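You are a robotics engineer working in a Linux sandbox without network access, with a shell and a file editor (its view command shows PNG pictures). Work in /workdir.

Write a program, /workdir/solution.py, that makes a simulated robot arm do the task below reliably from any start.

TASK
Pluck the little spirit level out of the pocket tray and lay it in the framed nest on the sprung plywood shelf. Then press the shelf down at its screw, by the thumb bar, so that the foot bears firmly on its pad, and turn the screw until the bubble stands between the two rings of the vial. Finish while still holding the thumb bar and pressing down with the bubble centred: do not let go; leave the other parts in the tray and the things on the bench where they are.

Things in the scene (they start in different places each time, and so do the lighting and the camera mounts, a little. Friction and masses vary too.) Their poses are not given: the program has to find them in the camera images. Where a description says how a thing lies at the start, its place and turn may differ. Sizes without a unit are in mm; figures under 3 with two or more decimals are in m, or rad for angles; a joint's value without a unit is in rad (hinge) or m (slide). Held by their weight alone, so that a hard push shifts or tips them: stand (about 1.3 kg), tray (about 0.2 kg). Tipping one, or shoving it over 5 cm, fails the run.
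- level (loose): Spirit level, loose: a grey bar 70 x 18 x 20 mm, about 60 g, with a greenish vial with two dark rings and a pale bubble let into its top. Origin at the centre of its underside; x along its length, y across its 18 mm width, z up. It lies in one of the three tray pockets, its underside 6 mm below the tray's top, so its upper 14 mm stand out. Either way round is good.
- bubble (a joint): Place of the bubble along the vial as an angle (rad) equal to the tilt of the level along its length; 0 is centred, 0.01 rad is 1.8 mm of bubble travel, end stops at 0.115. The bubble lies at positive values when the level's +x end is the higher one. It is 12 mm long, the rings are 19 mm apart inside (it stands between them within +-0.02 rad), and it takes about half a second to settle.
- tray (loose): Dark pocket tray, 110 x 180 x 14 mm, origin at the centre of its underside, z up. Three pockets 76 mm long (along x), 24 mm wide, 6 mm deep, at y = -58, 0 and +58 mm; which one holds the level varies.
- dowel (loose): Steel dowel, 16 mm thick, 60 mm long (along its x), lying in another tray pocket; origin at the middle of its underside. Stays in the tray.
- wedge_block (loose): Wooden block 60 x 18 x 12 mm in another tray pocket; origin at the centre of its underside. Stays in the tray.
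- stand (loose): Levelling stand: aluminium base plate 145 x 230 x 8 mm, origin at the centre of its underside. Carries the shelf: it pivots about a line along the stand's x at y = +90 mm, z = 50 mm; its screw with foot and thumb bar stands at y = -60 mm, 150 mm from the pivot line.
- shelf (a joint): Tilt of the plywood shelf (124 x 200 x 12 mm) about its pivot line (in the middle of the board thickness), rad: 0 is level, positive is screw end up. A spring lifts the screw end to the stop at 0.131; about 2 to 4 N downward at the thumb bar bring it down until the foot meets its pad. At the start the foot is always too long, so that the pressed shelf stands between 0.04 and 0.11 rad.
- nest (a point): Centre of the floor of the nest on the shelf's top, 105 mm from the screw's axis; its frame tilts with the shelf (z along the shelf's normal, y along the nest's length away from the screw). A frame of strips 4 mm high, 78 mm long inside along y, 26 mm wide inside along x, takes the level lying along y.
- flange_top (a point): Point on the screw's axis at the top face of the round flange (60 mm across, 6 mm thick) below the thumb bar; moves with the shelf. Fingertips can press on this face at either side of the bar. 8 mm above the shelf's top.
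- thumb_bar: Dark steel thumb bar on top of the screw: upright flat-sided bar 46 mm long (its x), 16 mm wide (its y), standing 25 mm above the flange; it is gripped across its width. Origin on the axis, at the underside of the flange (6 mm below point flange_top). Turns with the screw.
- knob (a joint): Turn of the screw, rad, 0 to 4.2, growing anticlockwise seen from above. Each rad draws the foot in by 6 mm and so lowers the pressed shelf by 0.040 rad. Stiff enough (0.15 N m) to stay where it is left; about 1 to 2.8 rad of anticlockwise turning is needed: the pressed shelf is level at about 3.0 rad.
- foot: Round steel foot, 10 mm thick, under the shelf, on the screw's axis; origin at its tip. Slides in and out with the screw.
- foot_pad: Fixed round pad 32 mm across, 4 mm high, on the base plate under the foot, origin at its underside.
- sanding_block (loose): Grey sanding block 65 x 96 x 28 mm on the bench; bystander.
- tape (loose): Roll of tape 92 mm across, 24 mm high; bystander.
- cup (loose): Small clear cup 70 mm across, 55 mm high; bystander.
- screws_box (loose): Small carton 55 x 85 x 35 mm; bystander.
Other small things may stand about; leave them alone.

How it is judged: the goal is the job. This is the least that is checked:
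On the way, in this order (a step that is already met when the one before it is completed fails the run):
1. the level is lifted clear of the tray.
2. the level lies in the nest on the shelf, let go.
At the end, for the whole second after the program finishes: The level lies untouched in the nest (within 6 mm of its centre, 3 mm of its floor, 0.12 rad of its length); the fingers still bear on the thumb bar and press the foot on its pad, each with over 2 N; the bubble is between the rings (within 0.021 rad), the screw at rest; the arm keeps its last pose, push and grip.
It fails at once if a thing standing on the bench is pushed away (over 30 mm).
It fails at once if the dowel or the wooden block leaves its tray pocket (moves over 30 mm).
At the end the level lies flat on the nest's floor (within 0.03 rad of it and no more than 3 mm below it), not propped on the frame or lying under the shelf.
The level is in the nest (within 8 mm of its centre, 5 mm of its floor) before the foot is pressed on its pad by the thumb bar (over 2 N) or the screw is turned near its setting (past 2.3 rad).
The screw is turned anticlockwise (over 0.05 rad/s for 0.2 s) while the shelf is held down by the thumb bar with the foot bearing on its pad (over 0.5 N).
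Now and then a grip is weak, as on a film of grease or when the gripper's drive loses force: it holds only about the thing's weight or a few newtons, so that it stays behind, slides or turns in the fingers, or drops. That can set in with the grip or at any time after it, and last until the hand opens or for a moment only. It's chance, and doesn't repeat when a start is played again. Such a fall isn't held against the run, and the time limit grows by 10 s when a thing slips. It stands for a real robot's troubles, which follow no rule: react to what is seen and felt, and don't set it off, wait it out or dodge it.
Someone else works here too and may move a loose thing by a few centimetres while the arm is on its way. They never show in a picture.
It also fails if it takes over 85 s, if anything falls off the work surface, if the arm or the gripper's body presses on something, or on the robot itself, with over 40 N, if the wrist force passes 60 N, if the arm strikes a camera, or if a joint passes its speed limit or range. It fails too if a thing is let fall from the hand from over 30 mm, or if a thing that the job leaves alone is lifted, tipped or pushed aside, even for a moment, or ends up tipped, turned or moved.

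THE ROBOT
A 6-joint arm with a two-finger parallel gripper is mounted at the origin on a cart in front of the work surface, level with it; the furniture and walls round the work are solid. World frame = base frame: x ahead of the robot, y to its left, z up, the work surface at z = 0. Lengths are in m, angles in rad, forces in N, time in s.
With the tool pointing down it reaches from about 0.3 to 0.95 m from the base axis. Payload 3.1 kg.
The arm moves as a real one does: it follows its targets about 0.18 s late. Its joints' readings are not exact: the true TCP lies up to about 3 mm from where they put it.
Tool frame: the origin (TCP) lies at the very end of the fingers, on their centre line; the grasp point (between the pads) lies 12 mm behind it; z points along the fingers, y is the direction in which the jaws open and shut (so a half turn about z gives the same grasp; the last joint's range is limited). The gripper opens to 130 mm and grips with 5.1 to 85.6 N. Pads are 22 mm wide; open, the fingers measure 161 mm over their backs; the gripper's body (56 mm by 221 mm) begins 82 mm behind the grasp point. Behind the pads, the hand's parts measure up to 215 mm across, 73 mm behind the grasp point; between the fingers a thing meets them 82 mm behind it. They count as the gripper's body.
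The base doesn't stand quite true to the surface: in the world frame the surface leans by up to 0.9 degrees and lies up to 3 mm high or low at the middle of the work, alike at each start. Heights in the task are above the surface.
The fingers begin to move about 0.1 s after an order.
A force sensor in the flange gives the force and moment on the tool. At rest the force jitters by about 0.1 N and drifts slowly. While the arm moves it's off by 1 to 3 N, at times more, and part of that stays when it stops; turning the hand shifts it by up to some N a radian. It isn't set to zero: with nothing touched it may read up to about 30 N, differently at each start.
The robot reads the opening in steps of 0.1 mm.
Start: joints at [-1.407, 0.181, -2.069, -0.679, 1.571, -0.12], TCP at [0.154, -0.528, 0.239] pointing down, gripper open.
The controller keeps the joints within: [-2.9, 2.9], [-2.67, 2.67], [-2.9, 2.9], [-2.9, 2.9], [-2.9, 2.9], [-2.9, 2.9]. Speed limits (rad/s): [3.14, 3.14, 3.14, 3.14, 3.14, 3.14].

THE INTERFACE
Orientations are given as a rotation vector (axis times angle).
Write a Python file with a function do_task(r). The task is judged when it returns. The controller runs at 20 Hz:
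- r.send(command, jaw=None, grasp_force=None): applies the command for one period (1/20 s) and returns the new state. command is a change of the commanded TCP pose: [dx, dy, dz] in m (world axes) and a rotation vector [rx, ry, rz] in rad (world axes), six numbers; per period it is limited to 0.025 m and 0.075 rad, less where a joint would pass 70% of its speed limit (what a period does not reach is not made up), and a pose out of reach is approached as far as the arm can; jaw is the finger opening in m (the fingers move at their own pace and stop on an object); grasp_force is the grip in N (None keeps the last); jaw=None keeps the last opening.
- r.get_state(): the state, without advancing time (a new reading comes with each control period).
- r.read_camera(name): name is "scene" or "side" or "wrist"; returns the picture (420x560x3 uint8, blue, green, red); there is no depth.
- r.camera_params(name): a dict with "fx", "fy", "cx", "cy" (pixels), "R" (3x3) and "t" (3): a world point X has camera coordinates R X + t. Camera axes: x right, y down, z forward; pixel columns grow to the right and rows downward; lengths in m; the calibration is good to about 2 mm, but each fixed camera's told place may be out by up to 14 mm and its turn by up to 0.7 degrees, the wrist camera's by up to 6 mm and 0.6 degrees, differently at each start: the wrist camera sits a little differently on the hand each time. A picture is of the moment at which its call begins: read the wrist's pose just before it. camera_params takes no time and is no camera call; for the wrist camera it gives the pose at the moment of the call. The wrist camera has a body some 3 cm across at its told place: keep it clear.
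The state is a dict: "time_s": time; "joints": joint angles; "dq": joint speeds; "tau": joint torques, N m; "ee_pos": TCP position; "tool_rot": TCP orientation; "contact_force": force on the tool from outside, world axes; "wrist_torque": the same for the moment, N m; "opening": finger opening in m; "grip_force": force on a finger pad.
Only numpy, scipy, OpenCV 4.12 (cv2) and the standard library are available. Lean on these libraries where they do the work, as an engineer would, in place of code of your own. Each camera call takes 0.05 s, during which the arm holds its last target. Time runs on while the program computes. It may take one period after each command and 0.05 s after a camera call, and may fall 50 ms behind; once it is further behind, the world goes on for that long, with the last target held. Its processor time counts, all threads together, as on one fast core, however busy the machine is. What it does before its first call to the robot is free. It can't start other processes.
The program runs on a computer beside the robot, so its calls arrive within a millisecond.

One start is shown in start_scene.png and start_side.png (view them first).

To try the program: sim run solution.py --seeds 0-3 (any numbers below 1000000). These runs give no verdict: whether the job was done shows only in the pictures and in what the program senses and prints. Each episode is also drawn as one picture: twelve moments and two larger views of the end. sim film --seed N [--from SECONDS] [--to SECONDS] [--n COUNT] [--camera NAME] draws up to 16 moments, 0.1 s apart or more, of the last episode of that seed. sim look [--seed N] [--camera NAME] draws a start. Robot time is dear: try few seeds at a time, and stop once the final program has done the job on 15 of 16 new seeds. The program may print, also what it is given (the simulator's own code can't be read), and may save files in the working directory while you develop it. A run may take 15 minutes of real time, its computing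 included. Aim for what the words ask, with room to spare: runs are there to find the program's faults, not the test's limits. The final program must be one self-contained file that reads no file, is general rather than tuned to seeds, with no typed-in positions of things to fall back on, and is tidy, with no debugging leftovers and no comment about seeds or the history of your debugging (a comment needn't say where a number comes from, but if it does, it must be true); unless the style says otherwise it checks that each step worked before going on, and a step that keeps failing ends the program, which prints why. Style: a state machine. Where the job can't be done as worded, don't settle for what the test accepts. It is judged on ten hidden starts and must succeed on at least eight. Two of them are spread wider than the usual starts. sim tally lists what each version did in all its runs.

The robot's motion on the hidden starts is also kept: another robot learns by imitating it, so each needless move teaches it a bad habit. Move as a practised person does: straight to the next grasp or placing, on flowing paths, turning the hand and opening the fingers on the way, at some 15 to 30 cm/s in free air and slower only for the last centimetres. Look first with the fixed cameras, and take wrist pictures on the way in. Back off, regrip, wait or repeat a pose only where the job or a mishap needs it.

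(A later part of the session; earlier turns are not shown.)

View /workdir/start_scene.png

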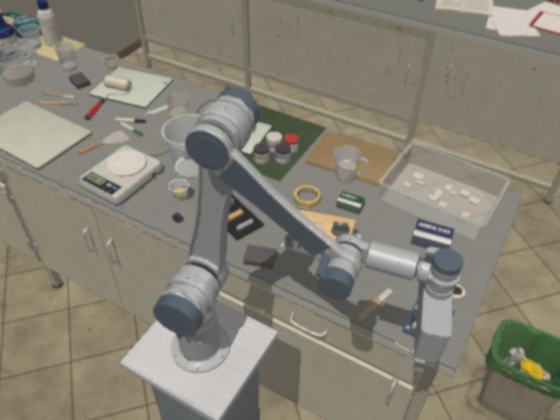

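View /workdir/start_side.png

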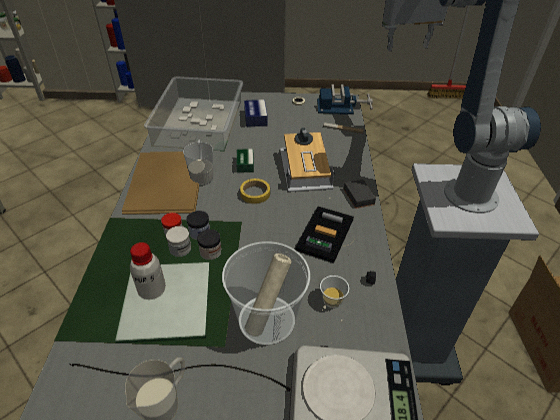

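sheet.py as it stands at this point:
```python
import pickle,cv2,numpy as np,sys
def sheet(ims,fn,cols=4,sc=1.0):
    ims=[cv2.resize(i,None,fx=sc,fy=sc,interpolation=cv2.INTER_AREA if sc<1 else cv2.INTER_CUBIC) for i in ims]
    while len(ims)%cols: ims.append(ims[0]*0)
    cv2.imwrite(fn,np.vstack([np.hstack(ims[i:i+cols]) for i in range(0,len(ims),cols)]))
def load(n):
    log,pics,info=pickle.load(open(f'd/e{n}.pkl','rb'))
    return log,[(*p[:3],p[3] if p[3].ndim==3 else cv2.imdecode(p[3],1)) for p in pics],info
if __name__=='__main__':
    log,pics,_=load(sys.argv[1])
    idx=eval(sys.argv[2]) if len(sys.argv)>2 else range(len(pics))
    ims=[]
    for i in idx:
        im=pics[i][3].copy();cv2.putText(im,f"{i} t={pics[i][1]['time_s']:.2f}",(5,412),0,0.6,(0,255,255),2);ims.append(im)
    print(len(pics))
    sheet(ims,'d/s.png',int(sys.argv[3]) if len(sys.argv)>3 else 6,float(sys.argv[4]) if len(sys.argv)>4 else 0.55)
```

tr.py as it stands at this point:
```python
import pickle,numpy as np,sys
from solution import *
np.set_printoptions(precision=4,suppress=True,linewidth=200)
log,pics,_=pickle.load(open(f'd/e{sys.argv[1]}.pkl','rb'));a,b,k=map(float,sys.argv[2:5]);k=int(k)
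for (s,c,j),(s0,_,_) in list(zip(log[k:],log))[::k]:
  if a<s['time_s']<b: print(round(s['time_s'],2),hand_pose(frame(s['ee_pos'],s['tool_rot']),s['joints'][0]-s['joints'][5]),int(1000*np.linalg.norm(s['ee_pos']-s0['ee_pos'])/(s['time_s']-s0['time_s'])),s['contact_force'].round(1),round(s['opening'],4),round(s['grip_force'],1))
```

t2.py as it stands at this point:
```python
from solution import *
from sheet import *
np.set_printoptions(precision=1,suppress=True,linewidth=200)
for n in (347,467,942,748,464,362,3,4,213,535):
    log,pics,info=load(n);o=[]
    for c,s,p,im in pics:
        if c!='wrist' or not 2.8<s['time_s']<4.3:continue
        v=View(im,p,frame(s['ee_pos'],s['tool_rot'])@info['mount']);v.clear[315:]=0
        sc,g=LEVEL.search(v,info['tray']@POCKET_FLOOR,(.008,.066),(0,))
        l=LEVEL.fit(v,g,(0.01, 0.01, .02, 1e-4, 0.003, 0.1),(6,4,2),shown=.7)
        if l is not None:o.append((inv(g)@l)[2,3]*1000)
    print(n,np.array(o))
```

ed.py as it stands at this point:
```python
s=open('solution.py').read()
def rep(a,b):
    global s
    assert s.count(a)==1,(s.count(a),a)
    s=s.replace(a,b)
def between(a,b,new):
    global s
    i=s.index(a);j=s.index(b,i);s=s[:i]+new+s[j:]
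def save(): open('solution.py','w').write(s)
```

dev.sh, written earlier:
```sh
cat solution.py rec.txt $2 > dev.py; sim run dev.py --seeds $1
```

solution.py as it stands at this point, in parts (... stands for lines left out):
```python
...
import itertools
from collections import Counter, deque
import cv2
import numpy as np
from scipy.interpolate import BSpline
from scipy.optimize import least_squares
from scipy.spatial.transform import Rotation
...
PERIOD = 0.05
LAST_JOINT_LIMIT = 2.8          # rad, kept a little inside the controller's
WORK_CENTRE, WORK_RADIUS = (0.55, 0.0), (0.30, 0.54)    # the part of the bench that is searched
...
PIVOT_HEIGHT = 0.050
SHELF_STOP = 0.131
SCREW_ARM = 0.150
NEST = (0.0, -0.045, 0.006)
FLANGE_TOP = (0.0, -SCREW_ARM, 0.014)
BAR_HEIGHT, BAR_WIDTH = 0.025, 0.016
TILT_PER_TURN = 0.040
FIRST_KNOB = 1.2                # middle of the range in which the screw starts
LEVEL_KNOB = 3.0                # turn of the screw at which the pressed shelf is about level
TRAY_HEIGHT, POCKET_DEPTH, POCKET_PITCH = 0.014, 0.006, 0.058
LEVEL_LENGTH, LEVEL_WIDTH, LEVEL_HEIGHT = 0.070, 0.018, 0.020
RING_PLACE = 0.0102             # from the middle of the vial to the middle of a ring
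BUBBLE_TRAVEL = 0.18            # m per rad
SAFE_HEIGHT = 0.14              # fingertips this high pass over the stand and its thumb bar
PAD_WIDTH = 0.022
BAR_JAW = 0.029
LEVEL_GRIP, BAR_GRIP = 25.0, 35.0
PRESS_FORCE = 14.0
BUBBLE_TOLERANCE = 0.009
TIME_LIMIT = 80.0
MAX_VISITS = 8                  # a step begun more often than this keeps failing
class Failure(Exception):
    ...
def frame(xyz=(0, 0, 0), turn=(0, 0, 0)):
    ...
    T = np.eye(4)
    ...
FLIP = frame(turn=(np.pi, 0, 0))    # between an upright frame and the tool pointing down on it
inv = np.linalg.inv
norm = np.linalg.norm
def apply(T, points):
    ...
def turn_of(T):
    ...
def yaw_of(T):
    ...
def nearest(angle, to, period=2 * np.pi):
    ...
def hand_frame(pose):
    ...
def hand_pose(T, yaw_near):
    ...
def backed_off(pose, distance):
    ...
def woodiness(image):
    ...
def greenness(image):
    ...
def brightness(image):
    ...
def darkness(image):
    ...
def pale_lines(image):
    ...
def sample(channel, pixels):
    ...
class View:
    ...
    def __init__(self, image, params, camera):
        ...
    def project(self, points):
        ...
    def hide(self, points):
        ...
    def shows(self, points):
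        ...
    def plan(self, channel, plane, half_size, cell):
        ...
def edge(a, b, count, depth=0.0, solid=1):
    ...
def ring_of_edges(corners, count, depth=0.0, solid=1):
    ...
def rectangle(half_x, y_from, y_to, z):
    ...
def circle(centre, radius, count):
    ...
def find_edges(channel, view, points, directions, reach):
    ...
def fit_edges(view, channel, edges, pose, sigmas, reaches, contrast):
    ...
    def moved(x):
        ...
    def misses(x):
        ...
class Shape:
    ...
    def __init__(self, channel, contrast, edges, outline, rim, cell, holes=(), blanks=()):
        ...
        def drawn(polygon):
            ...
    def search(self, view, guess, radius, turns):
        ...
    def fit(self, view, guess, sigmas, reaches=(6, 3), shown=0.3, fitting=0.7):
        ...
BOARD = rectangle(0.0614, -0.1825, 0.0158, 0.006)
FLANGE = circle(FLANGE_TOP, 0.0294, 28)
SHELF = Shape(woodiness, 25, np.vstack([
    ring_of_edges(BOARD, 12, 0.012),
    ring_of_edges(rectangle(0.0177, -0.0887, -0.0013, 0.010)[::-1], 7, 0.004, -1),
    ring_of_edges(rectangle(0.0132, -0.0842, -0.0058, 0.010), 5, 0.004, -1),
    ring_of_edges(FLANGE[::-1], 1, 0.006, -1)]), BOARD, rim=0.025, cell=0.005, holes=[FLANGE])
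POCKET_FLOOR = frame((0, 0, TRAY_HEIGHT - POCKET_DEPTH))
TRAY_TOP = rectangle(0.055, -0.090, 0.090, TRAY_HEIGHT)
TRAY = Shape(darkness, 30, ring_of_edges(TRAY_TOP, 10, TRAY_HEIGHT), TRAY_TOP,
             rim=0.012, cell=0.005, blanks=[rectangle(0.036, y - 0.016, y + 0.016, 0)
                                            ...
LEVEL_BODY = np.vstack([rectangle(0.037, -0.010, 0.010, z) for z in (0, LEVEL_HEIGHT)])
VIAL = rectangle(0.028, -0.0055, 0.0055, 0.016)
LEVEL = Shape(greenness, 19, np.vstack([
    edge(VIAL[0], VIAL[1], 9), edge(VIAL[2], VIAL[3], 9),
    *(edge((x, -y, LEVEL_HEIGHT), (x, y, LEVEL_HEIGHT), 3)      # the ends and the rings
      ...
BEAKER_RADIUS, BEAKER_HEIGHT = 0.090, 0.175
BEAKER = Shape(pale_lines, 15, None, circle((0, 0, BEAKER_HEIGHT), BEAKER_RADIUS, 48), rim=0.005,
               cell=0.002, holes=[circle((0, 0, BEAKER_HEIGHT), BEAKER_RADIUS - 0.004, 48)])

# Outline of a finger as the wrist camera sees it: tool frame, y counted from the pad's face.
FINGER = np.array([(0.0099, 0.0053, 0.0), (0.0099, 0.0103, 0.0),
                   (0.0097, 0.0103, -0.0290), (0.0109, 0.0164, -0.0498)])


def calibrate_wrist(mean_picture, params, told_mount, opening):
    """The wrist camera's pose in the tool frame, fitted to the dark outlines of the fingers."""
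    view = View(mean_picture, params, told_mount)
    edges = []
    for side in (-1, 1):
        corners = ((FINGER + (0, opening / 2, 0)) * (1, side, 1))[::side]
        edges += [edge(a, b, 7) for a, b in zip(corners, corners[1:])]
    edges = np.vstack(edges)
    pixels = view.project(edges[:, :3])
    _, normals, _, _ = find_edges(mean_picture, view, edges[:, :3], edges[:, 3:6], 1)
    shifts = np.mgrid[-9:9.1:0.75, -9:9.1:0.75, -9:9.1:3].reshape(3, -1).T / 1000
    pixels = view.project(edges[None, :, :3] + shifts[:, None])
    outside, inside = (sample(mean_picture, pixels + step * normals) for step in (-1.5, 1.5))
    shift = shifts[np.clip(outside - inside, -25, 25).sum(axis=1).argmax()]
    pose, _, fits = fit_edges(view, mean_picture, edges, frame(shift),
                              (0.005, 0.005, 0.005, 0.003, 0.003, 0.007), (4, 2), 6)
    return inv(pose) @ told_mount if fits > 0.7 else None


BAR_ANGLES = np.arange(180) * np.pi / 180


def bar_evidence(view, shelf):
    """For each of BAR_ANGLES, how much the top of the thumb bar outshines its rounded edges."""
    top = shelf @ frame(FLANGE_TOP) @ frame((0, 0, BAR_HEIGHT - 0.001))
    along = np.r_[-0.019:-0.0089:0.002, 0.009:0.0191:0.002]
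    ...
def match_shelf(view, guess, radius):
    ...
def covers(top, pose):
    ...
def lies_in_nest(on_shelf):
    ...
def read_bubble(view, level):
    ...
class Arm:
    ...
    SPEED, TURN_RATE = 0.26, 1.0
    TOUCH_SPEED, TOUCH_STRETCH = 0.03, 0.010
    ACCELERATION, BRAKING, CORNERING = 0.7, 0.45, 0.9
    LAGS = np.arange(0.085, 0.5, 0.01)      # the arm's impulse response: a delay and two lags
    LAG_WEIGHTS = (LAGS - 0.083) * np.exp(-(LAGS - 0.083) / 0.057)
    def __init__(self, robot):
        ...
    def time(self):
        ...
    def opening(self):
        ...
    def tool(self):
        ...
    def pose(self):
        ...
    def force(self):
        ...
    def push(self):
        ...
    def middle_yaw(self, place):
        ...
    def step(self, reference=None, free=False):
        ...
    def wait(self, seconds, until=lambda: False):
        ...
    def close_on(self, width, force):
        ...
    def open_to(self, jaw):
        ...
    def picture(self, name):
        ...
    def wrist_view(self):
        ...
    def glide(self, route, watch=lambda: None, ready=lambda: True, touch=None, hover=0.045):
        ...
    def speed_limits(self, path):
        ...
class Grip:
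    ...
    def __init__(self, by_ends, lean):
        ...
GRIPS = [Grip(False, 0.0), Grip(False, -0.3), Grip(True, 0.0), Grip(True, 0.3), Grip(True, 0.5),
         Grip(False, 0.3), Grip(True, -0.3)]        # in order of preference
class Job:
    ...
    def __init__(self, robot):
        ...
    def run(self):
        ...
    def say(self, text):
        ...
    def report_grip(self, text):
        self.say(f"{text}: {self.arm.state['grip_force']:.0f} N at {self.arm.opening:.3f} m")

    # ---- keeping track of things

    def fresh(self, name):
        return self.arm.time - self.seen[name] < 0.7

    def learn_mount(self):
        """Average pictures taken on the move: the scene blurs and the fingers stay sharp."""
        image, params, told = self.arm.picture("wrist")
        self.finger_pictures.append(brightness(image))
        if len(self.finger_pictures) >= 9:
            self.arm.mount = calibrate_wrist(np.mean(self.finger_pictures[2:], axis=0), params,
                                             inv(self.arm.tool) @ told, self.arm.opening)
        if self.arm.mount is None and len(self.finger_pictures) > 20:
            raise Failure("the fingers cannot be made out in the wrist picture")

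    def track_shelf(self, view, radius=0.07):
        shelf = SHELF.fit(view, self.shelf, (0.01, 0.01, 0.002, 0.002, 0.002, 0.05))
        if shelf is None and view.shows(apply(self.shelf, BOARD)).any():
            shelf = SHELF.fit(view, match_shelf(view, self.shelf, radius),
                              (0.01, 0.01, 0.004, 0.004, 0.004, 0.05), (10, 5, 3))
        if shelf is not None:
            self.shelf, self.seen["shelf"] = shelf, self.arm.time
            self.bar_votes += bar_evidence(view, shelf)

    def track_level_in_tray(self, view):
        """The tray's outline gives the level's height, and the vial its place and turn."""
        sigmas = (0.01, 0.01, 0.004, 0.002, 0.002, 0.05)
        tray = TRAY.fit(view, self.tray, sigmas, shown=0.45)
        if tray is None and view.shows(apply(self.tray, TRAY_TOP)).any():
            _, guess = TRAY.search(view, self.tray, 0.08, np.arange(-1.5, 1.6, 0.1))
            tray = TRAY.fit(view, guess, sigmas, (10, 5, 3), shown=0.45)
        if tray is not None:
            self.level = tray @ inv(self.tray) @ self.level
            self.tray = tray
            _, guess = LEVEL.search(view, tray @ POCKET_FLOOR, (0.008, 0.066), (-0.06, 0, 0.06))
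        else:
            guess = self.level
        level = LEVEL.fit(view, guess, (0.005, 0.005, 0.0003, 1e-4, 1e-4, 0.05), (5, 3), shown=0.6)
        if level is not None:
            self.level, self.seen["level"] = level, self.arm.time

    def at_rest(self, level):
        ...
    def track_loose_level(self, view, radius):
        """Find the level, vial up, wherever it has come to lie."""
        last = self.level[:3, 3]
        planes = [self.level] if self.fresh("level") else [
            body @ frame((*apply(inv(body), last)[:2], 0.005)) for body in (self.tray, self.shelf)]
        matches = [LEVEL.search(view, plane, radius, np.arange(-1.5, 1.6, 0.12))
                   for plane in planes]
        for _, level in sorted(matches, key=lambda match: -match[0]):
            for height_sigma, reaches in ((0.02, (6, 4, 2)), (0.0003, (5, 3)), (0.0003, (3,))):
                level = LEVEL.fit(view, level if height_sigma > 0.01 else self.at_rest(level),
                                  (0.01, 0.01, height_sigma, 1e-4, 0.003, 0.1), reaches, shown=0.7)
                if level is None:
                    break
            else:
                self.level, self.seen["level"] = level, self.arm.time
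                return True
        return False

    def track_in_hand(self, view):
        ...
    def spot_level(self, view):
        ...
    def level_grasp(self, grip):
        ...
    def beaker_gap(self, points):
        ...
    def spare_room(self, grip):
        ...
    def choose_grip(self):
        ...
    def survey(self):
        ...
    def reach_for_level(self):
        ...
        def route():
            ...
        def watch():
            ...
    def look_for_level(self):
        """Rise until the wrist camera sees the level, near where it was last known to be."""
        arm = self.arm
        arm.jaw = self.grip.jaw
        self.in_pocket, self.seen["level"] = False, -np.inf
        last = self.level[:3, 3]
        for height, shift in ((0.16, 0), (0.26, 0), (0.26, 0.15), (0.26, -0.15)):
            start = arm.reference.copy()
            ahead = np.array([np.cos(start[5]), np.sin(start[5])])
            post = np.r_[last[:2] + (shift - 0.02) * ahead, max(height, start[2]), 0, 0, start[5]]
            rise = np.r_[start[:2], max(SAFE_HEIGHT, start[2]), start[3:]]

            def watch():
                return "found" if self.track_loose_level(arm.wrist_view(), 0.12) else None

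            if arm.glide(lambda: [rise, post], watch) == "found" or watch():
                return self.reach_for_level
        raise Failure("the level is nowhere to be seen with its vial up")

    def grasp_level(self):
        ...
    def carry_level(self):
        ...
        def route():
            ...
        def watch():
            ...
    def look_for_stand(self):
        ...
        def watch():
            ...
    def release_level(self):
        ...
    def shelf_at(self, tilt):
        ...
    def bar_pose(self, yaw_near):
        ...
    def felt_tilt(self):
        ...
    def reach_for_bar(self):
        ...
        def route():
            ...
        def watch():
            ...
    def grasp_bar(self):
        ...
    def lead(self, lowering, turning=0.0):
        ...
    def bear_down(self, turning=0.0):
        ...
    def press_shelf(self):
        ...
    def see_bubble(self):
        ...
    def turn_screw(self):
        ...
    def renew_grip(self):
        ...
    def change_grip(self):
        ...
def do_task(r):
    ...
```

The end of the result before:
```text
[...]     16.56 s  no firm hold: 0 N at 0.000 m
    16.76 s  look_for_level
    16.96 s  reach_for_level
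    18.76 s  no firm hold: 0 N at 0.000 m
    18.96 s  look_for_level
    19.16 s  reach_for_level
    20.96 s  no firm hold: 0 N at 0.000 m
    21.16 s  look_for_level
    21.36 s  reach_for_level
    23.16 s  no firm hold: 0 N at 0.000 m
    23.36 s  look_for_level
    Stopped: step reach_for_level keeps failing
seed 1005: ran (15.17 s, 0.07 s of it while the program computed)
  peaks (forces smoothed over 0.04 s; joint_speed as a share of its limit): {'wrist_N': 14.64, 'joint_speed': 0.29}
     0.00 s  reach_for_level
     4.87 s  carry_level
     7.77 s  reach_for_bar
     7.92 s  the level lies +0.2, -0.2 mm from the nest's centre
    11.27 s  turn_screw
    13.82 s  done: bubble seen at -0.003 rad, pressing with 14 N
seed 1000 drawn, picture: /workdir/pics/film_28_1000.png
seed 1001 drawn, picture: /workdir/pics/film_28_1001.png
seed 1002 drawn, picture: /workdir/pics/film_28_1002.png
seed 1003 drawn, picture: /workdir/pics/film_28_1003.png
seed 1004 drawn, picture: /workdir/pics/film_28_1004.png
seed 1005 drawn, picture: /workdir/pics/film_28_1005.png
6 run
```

```bash
cd /workdir; cat > h4.txt <<'E'
MAX_VISITS=3
E
n=$(bash dev.sh 1004 h4.txt | tee /dev/stderr | grep saved | awk '{print $2}'); python3 sheet.py $n "list(range(14,56))" 7 0.5; python3 tr.py $n 4.3 6 1; echo $n
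```

View /workdir/d/s.png

```text
4.36 [ 0.5306  0.3111  0.0677  0.3104  0.0054 -1.5592] 211 [ 2.6 -6.2  9.9] 0.088 0.0
4.41 [ 0.5305  0.3137  0.0601  0.311   0.0048 -1.5596] 158 [ 3.3 -6.1 12.2] 0.088 0.0
4.46 [ 0.53    0.3157  0.053   0.3111  0.0056 -1.5603] 148 [ 2.8 -6.3 10.5] 0.088 0.0
4.56 [ 0.5291  0.3185  0.042   0.3106  0.0068 -1.561 ] 114 [ 3.  -7.5 10.5] 0.088 0.0
4.61 [ 0.5292  0.3194  0.0385  0.3108  0.0061 -1.5609] 70 [ 2.7 -7.7 11.1] 0.088 0.0
4.66 [ 0.5296  0.3201  0.0359  0.3111  0.005  -1.5607] 55 [ 3.2 -7.1 11.3] 0.088 0.0
4.76 [ 0.5305  0.3211  0.0316  0.3115  0.0034 -1.5602] 45 [ 3.5 -7.6 11.1] 0.088 0.0
4.81 [ 0.5308  0.3215  0.03    0.3116  0.0029 -1.56  ] 32 [ 3.5 -7.2 10.8] 0.088 0.0
4.86 [ 0.5311  0.3218  0.0288  0.3117  0.0026 -1.5599] 26 [ 3.1 -7.2 10.8] 0.088 0.0
4.91 [ 0.5313  0.322   0.0279  0.3117  0.0023 -1.5597] 18 [ 3.  -6.8 10.9] 0.088 0.0
4.96 [ 0.5315  0.3221  0.0274  0.3117  0.002  -1.5596] 11 [ 3.1 -7.3 10.9] 0.088 0.0
5.01 [ 0.5316  0.3222  0.0271  0.3117  0.0018 -1.5595] 7 [ 2.9 -7.2 11.5] 0.0815 0.0
5.06 [ 0.5318  0.3222  0.027   0.3117  0.0013 -1.5595] 5 [ 3.8 -6.7 11.5] 0.0695 0.9
5.11 [ 0.5336  0.3221  0.0282  0.3132 -0.0033 -1.5581] 42 [ 5.4 -7.5 19.2] 0.0562 8.0
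5.16 [ 0.5343  0.3214  0.0284  0.3155 -0.0037 -1.562 ] 20 [  1.2 -10.2  20.6] 0.0412 4.8
5.21 [ 0.5345  0.3212  0.0283  0.3129 -0.0049 -1.5614] 6 [ 3.  -9.9 19.2] 0.0261 4.7
5.26 [ 0.5347  0.3209  0.0283  0.3128 -0.005  -1.5619] 5 [  3.6 -10.2  18.1] 0.0114 3.8
5.31 [ 0.5346  0.3211  0.0283  0.3129 -0.0049 -1.5617] 3 [ 3.2 -8.9 18.4] 0.0041 3.8
5.36 [ 0.5346  0.321   0.0283  0.3129 -0.005  -1.5617] 1 [ 3.5 -9.6 18.1] 0.0015 3.7
5.41 [ 0.5346  0.321   0.0283  0.3129 -0.0049 -1.5618] 0 [ 3.7 -9.  17.7] 0.0005 3.6
5.46 [ 0.5346  0.321   0.0283  0.3129 -0.005  -1.5618] 0 [ 3.4 -9.2 18.1] 0.0004 3.6
5.51 [ 0.5346  0.321   0.0283  0.3129 -0.005  -1.5617] 0 [ 3.4 -9.2 18. ] 0.0004 3.6
5.56 [ 0.5346  0.3211  0.0283  0.3129 -0.0049 -1.5617] 0 [ 2.9 -9.5 18.4] 0.0069 3.8
5.61 [ 0.5346  0.3211  0.0283  0.3129 -0.0049 -1.5617] 0 [ 3.1 -9.6 18.3] 0.0189 3.8
5.66 [ 0.5346  0.3211  0.0283  0.3129 -0.0049 -1.5617] 0 [ 3.3 -9.5 18.4] 0.0329 3.8
5.71 [ 0.5346  0.3211  0.0283  0.3129 -0.0049 -1.5618] 0 [ 5.6 -7.7 15.3] 0.0476 1.9
5.76 [ 0.5345  0.321   0.0282  0.3129 -0.0047 -1.5618] 2 [ 4.4 -8.5 15.2] 0.0624 2.0
5.81 [ 0.5345  0.3211  0.0282  0.3129 -0.0046 -1.5617] 2 [ 5.2 -7.4 15.2] 0.077 2.0
5.86 [ 0.5336  0.321   0.0285  0.3116 -0.0013 -1.5619] 18 [ 4.3 -7.4 10.9] 0.0842 0.2
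5.96 [ 0.5322  0.3219  0.035   0.3104  0.0024 -1.5606] 67 [ 4.4 -6.8 11.1] 0.0876 0.0
161
Traceback (most recent call last):
  File "/workdir/sheet.py", line 14, in <module>
    im=pics[i][3].copy();cv2.putText(im,f"{i} t={pics[i][1]['time_s']:.2f}",(5,412),0,0.6,(0,255,255),2);ims.append(im)
       ~~~~^^^
IndexError: list index out of range

     0.00 s  reach_for_level
     4.86 s  grasp_level
     5.41 s  no firm hold: 4 N at 0.001 m
     5.71 s  look_for_level
     6.51 s  reach_for_level
     9.41 s  grasp_level
     9.96 s  no firm hold: 0 N at 0.000 m
    10.16 s  look_for_level
    10.36 s  reach_for_level
    11.61 s  grasp_level
    12.16 s  no firm hold: 0 N at 0.000 m
    12.36 s  look_for_level
    Traceback (most recent call last):
      File "/workdir/dev.py", line 1143, in do_task
        try: job.run()
             ~~~~~~~^^
      File "/workdir/dev.py", line 631, in run
        raise Failure(f"step {name} keeps failing")
    program.Failure: step reach_for_level keeps failing
    saved 161
seed 1004 drawn, picture: /workdir/pics/film_29_1004.png
1 run
```

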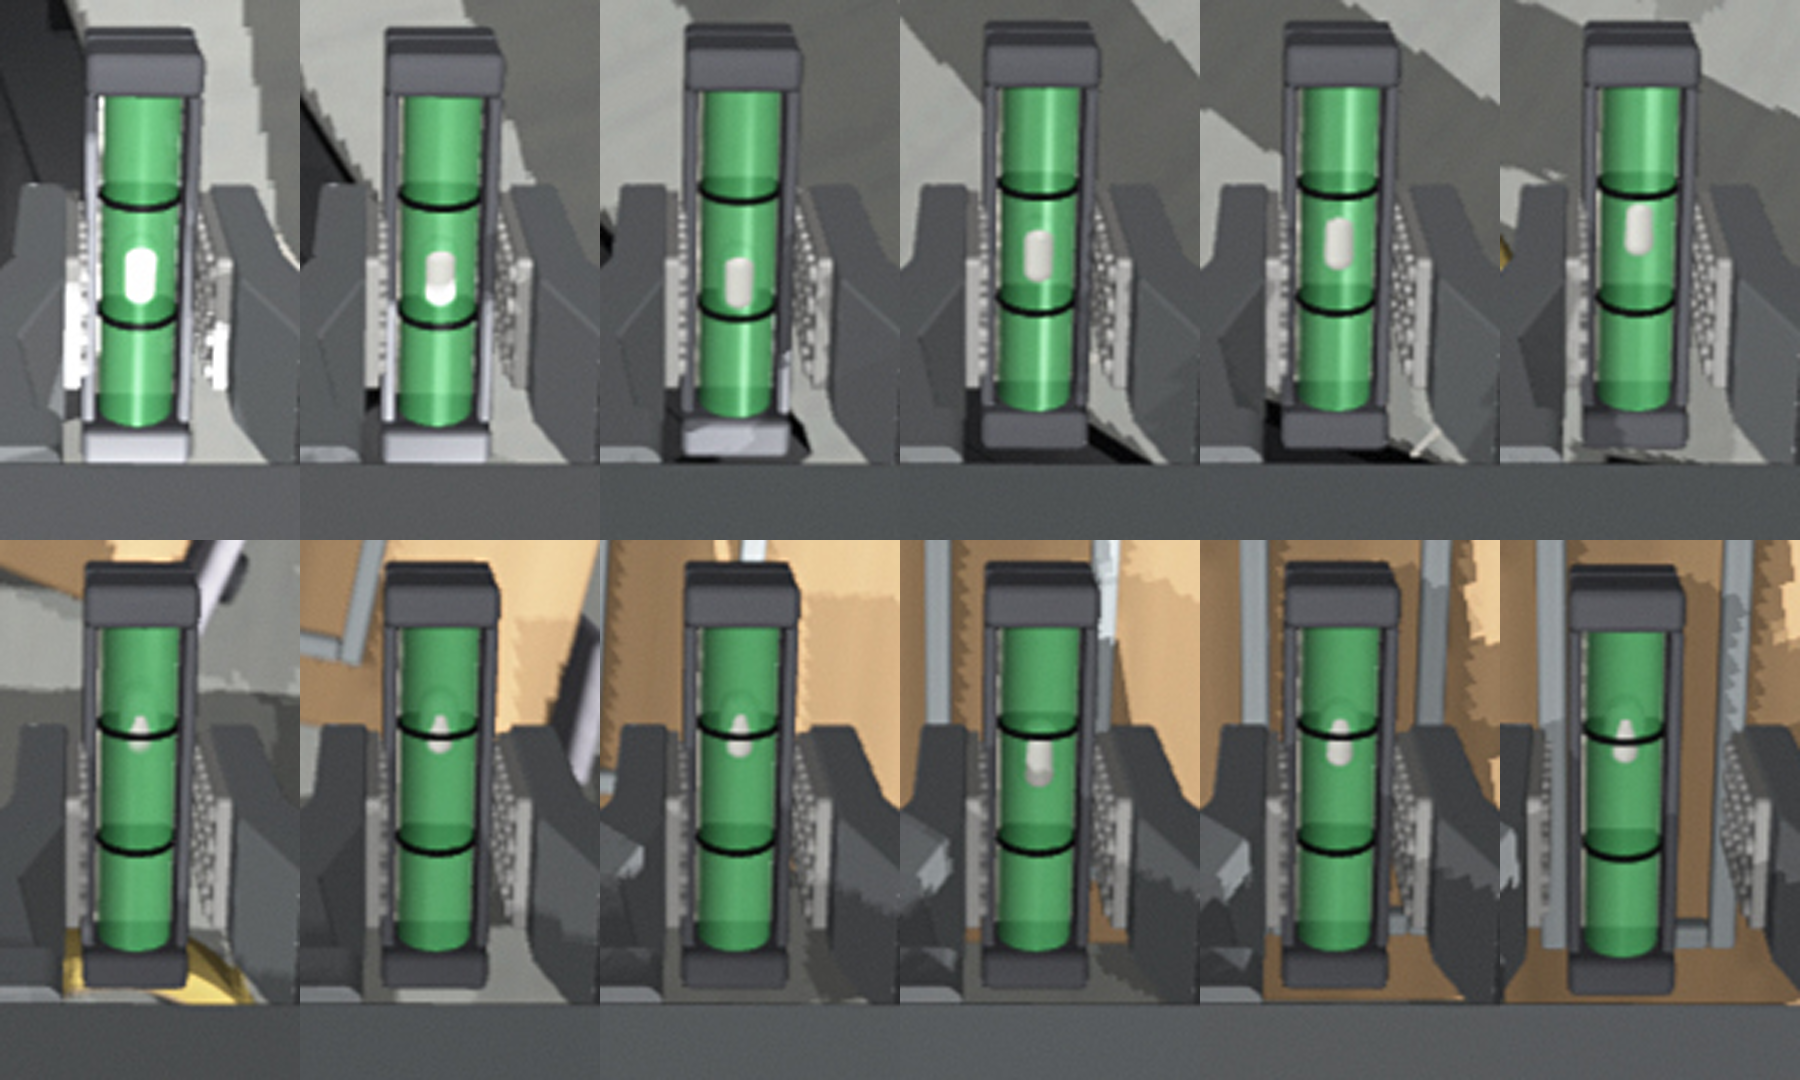

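```bash
cd /workdir; cat > t2.py <<'E'
from solution import *
from sheet import *
np.set_printoptions(precision=4,suppress=True,linewidth=200)
log,pics,info=load(161);print(info['tray'][:3],info['mount'][:3],info['level'][:3],sep='\n')
ims=[]
for i in list(range(15,25))+[27,29]:
    c,s,p,im=pics[i];v=View(im,p,frame(s['ee_pos'],s['tool_rot'])@info['mount']);im=im.copy()
    for u in v.project(apply(info['tray'],TRAY.edges[:,:3])): cv2.circle(im,tuple(np.round(u).astype(int)),1,(255,0,255),-1)
    ims.append(im)
    if i in (16,19,22,24): ims.append(cv2.cvtColor(np.uint8(darkness(v.image)*2.5),8))
sheet(ims,'d/s.png',4,.85)
E
python3 t2.py
```

View /workdir/d/s.png

```text
[[ 0.9998 -0.0175 -0.0005  0.5322]
 [ 0.0175  0.9998 -0.0105  0.2644]
 [ 0.0007  0.0105  0.9999  0.0071]]
[[ 0.0065 -0.9658 -0.2593  0.0837]
 [ 1.      0.0063  0.0014 -0.0082]
 [ 0.0003 -0.2593  0.9658 -0.182 ]]
[[ 0.9925 -0.1224 -0.0016  0.5109]
 [ 0.1224  0.9924 -0.0106  0.3289]
 [ 0.0029  0.0104  0.9999  0.0214]]
```

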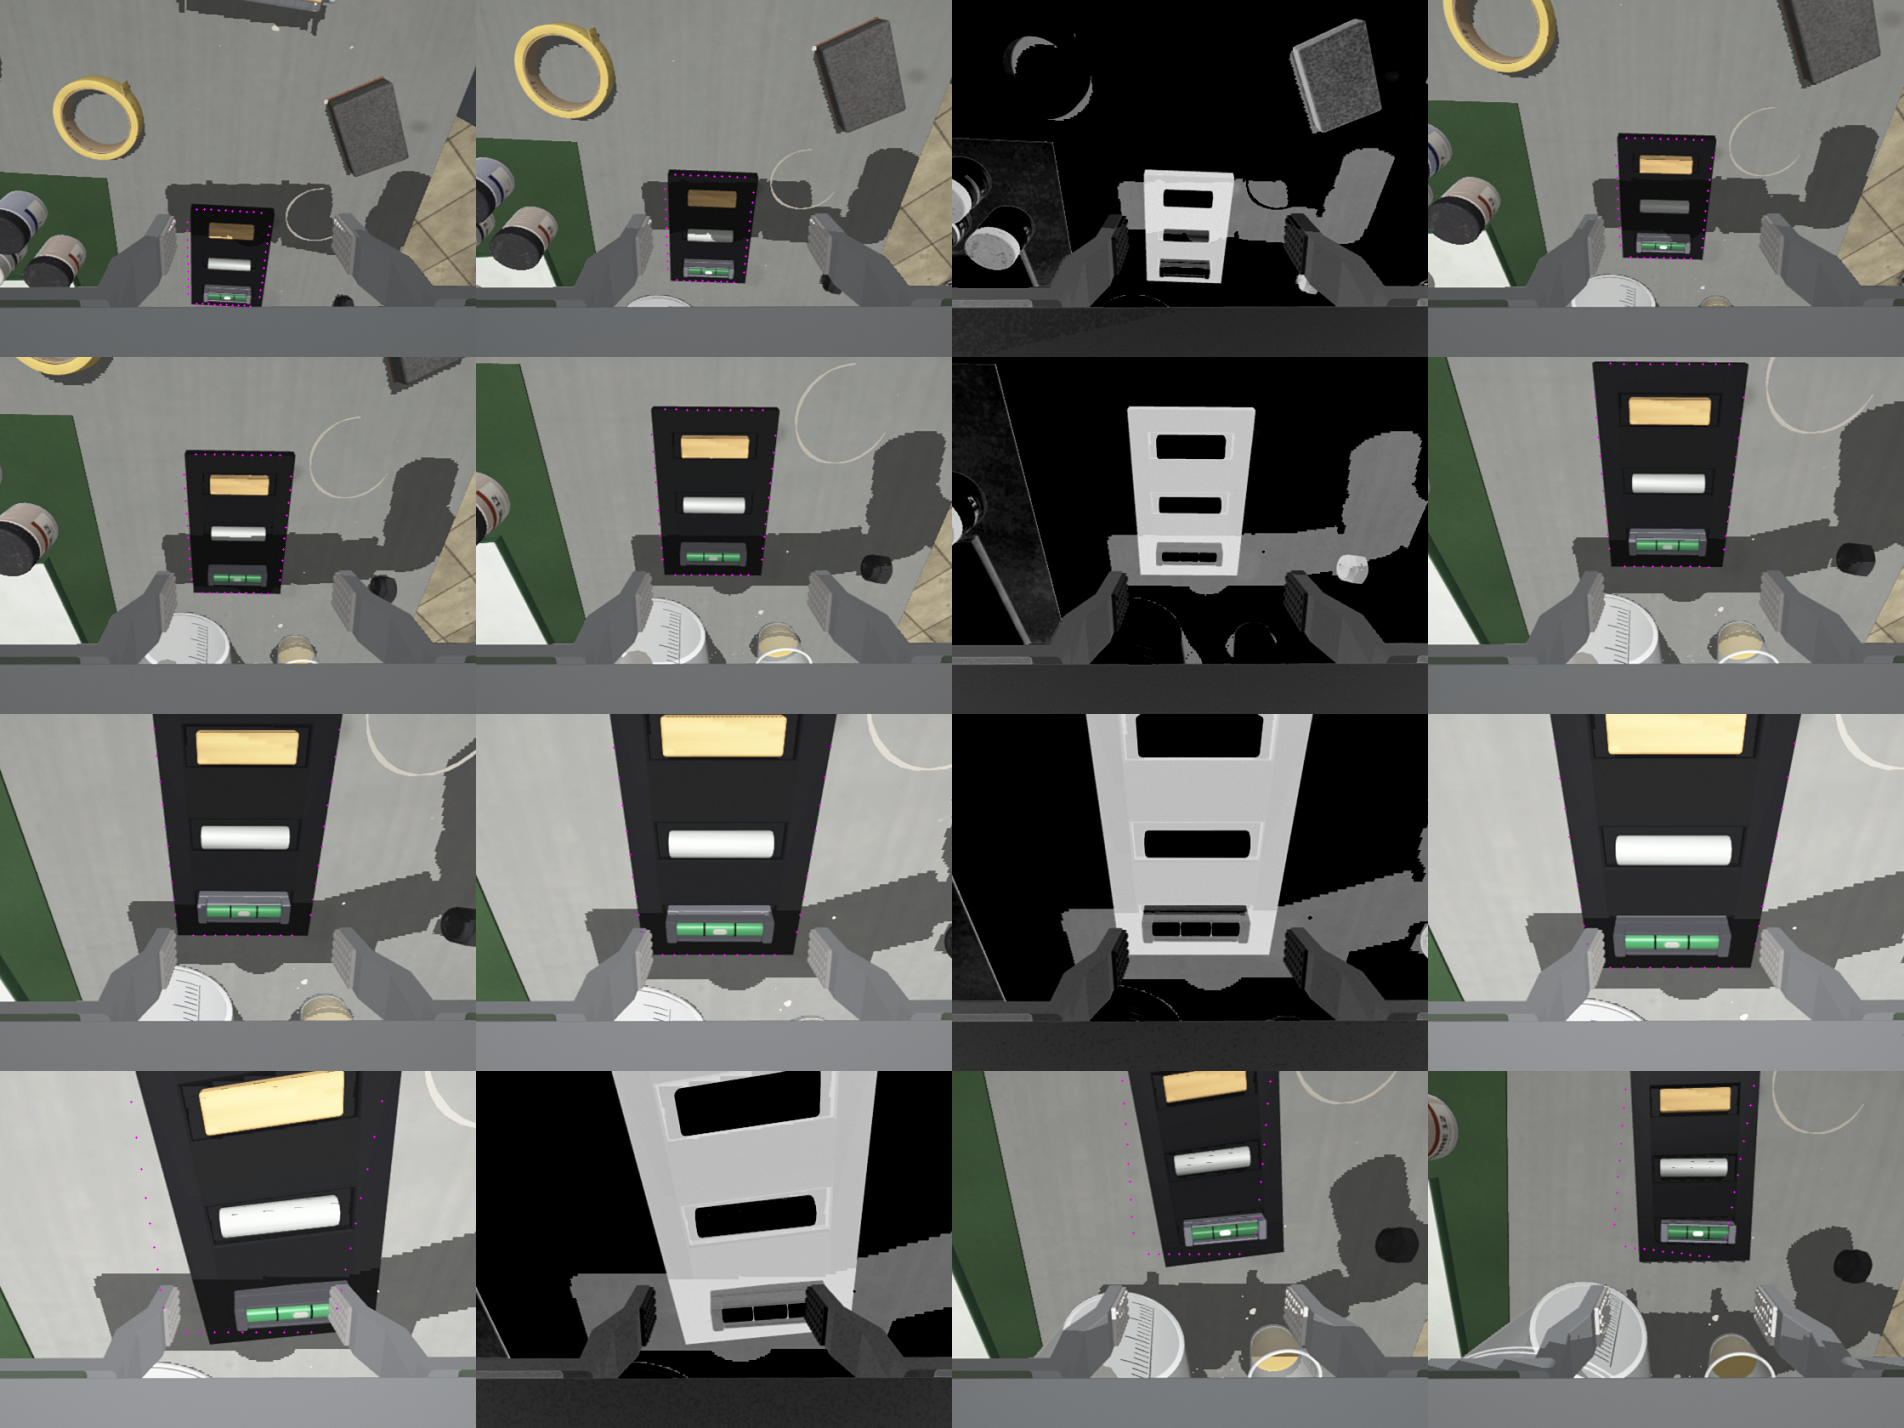

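```bash
cd /workdir; cat > t2.py <<'E'
from solution import *
from sheet import *
np.set_printoptions(precision=4,suppress=True,linewidth=200)
ims=[]
for n in (161,347,929):
    log,pics,info=load(n);P=[p for p in pics if p[0]=='wrist'][2:9]
    G=np.array([brightness(p[3]) for p in P]);m=G.mean(0)
    v=View(m,P[0][2],info['mount']);op=P[0][1]['opening']
    g=np.mean([np.minimum(np.hypot(cv2.Sobel(k,5,1,0),cv2.Sobel(k,5,0,1))/4,30) for k in G],0)
    for im in (m*1.5,g*8,G.std(0)*6):
        im=cv2.cvtColor(cv2.resize(np.uint8(np.clip(im,0,255)),None,fx=3,fy=3,interpolation=2),8)
        for side in(-1,1):
            for u in v.project((FINGER+(0,op/2,0))*(1,side,1)): cv2.circle(im,tuple(np.round(u*3+1).astype(int)),2,(255,0,255),-1)
        ims.append(np.hstack([im[660:960,230:540],im[660:960,1240:1550]]))
    print(n,info['mount'][:3,3],info['tray'][2,3],info['shelf'][2,3])
sheet(ims,'d/s.png',3)
import glob
for f in sorted(glob.glob('d/e*.pkl')):
    try:
        log,pics,info=load(f[3:-4]);print(f,(info['mount'][:3,3]-[.0774,-.0113,-.1773])*1000,info['tray'][:3,3],info['shelf'][2,3].round(4))
    except Exception as e: pass
E
python3 t2.py
```

View /workdir/d/s.png

```text
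161 [ 0.0837 -0.0082 -0.182 ] 0.007112312526151473 0.05407333676016571
347 [ 0.0721 -0.0131 -0.18  ] -0.0014068249100981332 0.04591796196126321
929 [ 0.076  -0.0114 -0.1759] 0.00011317717875820277 0.04700934095614555
d/e1.pkl [-2.1299  1.0263 -5.4309] [ 0.4524  0.2052 -0.0002] 0.046
d/e161.pkl [ 6.3103  3.1214 -4.6542] [0.5322 0.2644 0.0071] 0.0541
d/e2.pkl [1.7586 1.1894 2.7582] [0.5061 0.2946 0.0001] 0.046
d/e213.pkl [ 0.1203  0.9039 -3.2536] [ 0.4437  0.2804 -0.0002] 0.0472
d/e3.pkl [-1.4935 -3.165  -3.0179] [0.5308 0.2794 0.0005] 0.0471
d/e347.pkl [-5.3115 -1.7698 -2.7355] [ 0.419   0.1721 -0.0014] 0.0459
d/e362.pkl [ 2.6041  5.001  -3.875 ] [ 0.4802  0.1136 -0.0013] 0.0471
d/e4.pkl [2.1806 0.2721 2.4822] [0.5962 0.282  0.0002] 0.047
d/e464.pkl [-0.3816 -1.8901  1.3703] [ 0.603   0.1504 -0.001 ] 0.0444
d/e467.pkl [-1.1022 -1.2259  3.7183] [ 0.4881  0.1817 -0.0009] 0.0461
d/e5.pkl [-1.3994  0.0247  2.485 ] [ 0.5312  0.296  -0.0006] 0.0478
d/e535.pkl [ 0.1691  0.2633 -2.2282] [ 0.4706  0.3028 -0.0003] 0.0466
d/e579.pkl [-2.9611  0.7815  3.4023] [ 0.4271  0.2714 -0.0005] 0.0469
d/e748.pkl [0.3301 1.5849 1.1207] [ 0.5498  0.2756 -0.001 ] 0.0467
d/e856.pkl [-4.1671 -0.9349 -2.9774] [ 0.5308  0.1538 -0.0011] 0.0444
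d/e929.pkl [-1.4165 -0.1294  1.369 ] [0.5377 0.2545 0.0001] 0.047
d/e942.pkl [-1.5014  2.0079  0.8526] [0.505  0.332  0.0002] 0.0457
```

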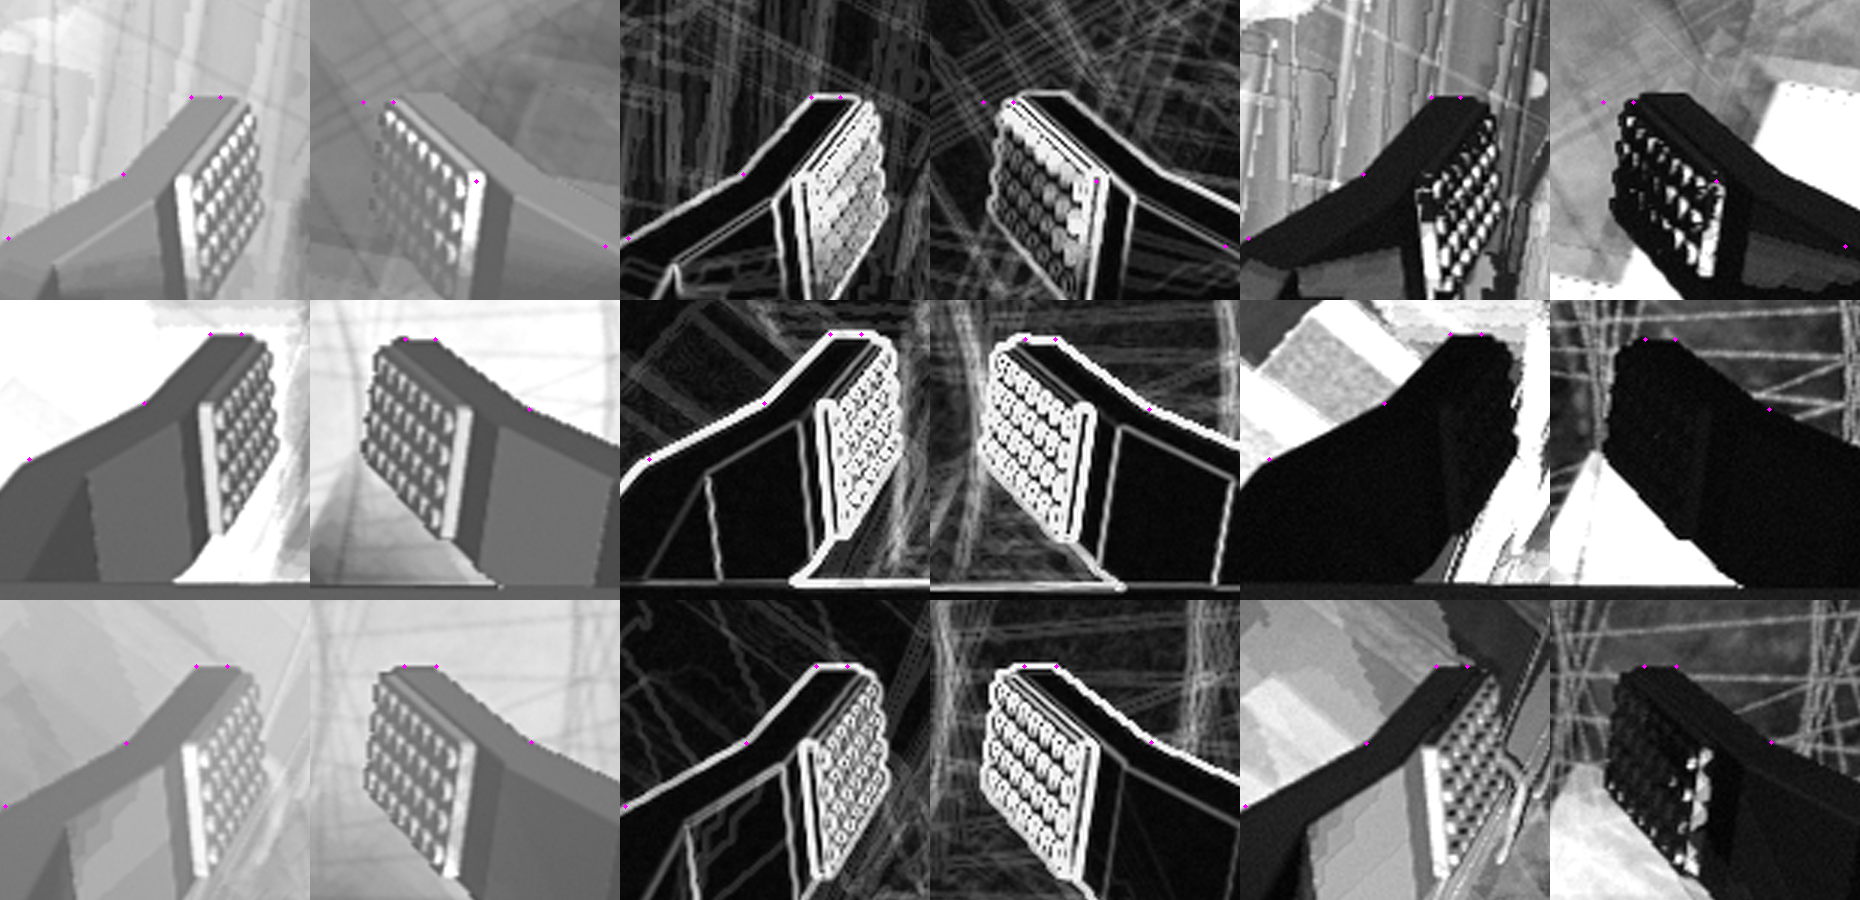

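```bash
cd /workdir; python3 - <<'E'
from ed import *
between("def calibrate_wrist","BAR_ANGLES =",'''def calibrate_wrist(pictures, params, told_mount, opening):
    """The wrist camera's pose in the tool frame, from pictures taken on the move, or None.

    The fingers' outlines are the edges that stay put, with a plain face on their inner side.
    They are then fitted to where the pictures differ from the colour of that face.
    """
    view = View(pictures[0], params, told_mount)
    edges = []
    for side in (-1, 1):
        corners = ((FINGER + (0, opening / 2, 0)) * (1, side, 1))[::side]
        edges += [edge(a, b, 7) for a, b in zip(corners, corners[1:])]
    edges = np.vstack(edges)
    lasting = sum(np.minimum(brightness(cv2.morphologyEx(picture, cv2.MORPH_GRADIENT,
                                                         np.ones((3, 3)))), 25)
                  for picture in pictures)
    _, inward, _, _ = find_edges(lasting, view, edges[:, :3], edges[:, 3:6], 1)
    shifts = np.mgrid[-9:9.1:0.6, -9:9.1:0.6, -8:8.1:2].reshape(3, -1).T / 1000
    pixels = view.project(edges[None, :, :3] + shifts[:, None])
    best = (sample(lasting, pixels) - sample(lasting, pixels + 3.5 * inward)).sum(axis=1).argmax()

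    unlike = np.zeros_like(lasting)
    faces = np.round(pixels[best] + 3.5 * inward).astype(int)
    for face, half in zip(np.split(faces, 2), np.array_split(np.arange(unlike.shape[1]), 2)):
        columns = slice(half[0], half[-1] + 1)
        for picture in pictures:
            colour = np.median(picture[face[:, 1], face[:, 0]], axis=0)
            unlike[:, columns] += brightness(cv2.absdiff(picture[:, columns], (*colour, 0)))
    pose, _, fits = fit_edges(view, unlike / len(pictures), edges, frame(shifts[best]),
                              (0.005, 0.005, 0.005, 0.003, 0.003, 0.007), (3, 2), 4)
    return inv(pose) @ told_mount if fits > 0.85 else None


''')
between("    def learn_mount","        if self.arm.mount is None and len",'''    def learn_mount(self):
        image, params, told = self.arm.picture("wrist")
        self.finger_pictures.append(image)
        if len(self.finger_pictures) >= 9:
            self.arm.mount = calibrate_wrist(self.finger_pictures[-7:], params,
                                             inv(self.arm.tool) @ told, self.arm.opening)
''')
between("    def track_level_in_tray","        level = LEVEL.fit(view, guess, (0.005",'''    def track_tray(self, view):
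        sigmas = (0.01, 0.01, 0.004, 0.002, 0.002, 0.05)
        tray = TRAY.fit(view, self.tray, sigmas, shown=0.45)
        if tray is None and view.shows(apply(self.tray, TRAY_TOP)).any():
            _, guess = TRAY.search(view, self.tray, 0.08, np.arange(-1.5, 1.6, 0.1))
            tray = TRAY.fit(view, guess, sigmas, (10, 5, 3), shown=0.45)
        if tray is not None:
            self.tray = tray
        return tray is not None

    def track_level_in_tray(self, view):
        """The tray's outline gives the level's height, and the vial its place and turn."""
        in_tray = inv(self.tray) @ self.level
        guess = self.level
        if self.track_tray(view):
            self.level = self.tray @ in_tray
            _, guess = LEVEL.search(view, self.tray @ POCKET_FLOOR, (0.008, 0.066),
                                    (-0.06, 0, 0.06))
''')
rep('''        last = self.level[:3, 3]
        planes =''','''        last = self.level[:3, 3]
        if norm(last[:2] - self.tray[:2, 3]) < 0.15:
            self.track_tray(view)
        planes =''')
save()
E
cat > t2.py <<'E'
import solution
from solution import *
from sheet import *
import glob,time
np.set_printoptions(precision=1,suppress=True,linewidth=200)
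of=solution.fit_edges
def ff(*a):
    r=of(*a);print(f'{r[2]:.2f}',end=' ');return r
solution.fit_edges=ff
for f in sorted(glob.glob('d/e*.pkl')):
    try: log,pics,info=load(f[3:-4])
    except Exception: continue
    if info['mount'] is None: continue
    P=[p for p in pics if p[0]=='wrist'];s,p=P[8][1:3];T=np.eye(4);T[:3,:3]=p['R'];T[:3,3]=p['t'];told=inv(frame(s['ee_pos'],s['tool_rot']))@inv(T)
    print(f,end=' ')
    for sl in (slice(2,9),slice(0,5)):
        t=time.time();m=calibrate_wrist([q[3] for q in P[sl]],p,told,s['opening'])
        print(None if m is None else ((m[:3,3]-told[:3,3])*1000,(m[:3,3]-info['mount'][:3,3])*1000),round(time.time()-t,3),end=' | ')
    print()
E
python3 t2.py
```

```text
d/e1.pkl 1.00 (array([-2.3,  0.9, -5.2]), array([-0.1, -0.1,  0.2])) 0.088 | 1.00 (array([-2.3,  0.9, -5.3]), array([-0.1, -0.1,  0.1])) 0.051 | 
d/e161.pkl 1.00 (array([0.6, 0.6, 4.3]), array([-5.7, -2.5,  8.9])) 0.054 | 1.00 (array([0.4, 0.5, 4.2]), array([-5.8, -2.6,  8.8])) 0.046 | 
d/e2.pkl 1.00 (array([1.2, 1.2, 2.4]), array([-0.6, -0. , -0.4])) 0.053 | 1.00 (array([1.3, 1.2, 2.6]), array([-0.5, -0. , -0.2])) 0.048 | 
d/e213.pkl 1.00 (array([-0.1,  0.8, -3.2]), array([-0.2, -0.1,  0.1])) 0.06 | 1.00 (array([ 0. ,  0.8, -3.2]), array([-0.1, -0.1, -0. ])) 0.053 | 
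d/e3.pkl 1.00 (array([-0.9, -2.6, -2.5]), array([0.6, 0.6, 0.5])) 0.054 | 1.00 (array([-0.7, -2.1, -2.6]), array([0.8, 1. , 0.4])) 0.054 | 
d/e347.pkl 1.00 (array([-5.4, -1.9, -2.5]), array([-0.1, -0.1,  0.2])) 0.063 | 1.00 (array([-5.4, -1.9, -2.5]), array([-0. , -0.1,  0.2])) 0.053 | 
d/e362.pkl 1.00 (array([ 2.4,  4.8, -3.7]), array([-0.2, -0.2,  0.1])) 0.06 | 1.00 (array([ 2.5,  4.9, -3.8]), array([-0.1, -0.1,  0.1])) 0.054 | 
d/e4.pkl 1.00 (array([2.2, 0.3, 2.5]), array([ 0.,  0., -0.])) 0.057 | 1.00 (array([2.2, 0.4, 2.5]), array([0. , 0.1, 0. ])) 0.054 | 
d/e464.pkl 1.00 (array([-0.8, -1.9,  1.1]), array([-0.4,  0. , -0.4])) 0.059 | 1.00 (array([-0.6, -2. ,  1.2]), array([-0.2, -0.1, -0.2])) 0.052 | 
d/e467.pkl 1.00 (array([-1.2, -1.1,  3.7]), array([-0.1,  0.1, -0.1])) 0.064 | 1.00 (array([-1.1, -1.2,  3.8]), array([-0., -0.,  0.])) 0.054 | 
d/e5.pkl 1.00 (array([-1.4,  0.2,  2.1]), array([ 0. ,  0.2, -0.4])) 0.061 | 1.00 (array([-1.5,  0.2,  2.2]), array([-0.1,  0.2, -0.3])) 0.06 | 
d/e535.pkl 1.00 (array([ 0.1,  0.4, -2.2]), array([-0. ,  0.1, -0. ])) 0.056 | 1.00 (array([ 0.1,  0.3, -2.3]), array([-0. ,  0. , -0.1])) 0.051 | 
d/e579.pkl 1.00 (array([-3. ,  0.7,  3.5]), array([-0. , -0.1,  0. ])) 0.048 | 1.00 (array([-3. ,  0.8,  3.4]), array([ 0., -0., -0.])) 0.043 | 
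d/e748.pkl 1.00 (array([0.3, 1.5, 0.9]), array([-0. , -0.1, -0.3])) 0.055 | 1.00 (array([0.3, 1.9, 0.8]), array([-0. ,  0.3, -0.3])) 0.05 | 
d/e856.pkl 1.00 (array([-3.3, -0.4, -2.7]), array([0.9, 0.6, 0.3])) 0.058 | 1.00 (array([-3.4, -0.4, -2.8]), array([0.8, 0.5, 0.2])) 0.05 | 
d/e929.pkl 1.00 (array([-1.6, -0.1,  1.4]), array([-0.1, -0. , -0. ])) 0.054 | 1.00 (array([-1.6, -0.2,  1.4]), array([-0.1, -0. , -0. ])) 0.054 | 
d/e942.pkl 1.00 (array([-1.5,  2. ,  0.9]), array([-0., -0., -0.])) 0.053 | 1.00 (array([-1.5,  1.9,  0.9]), array([-0. , -0.1,  0. ])) 0.049 |
```

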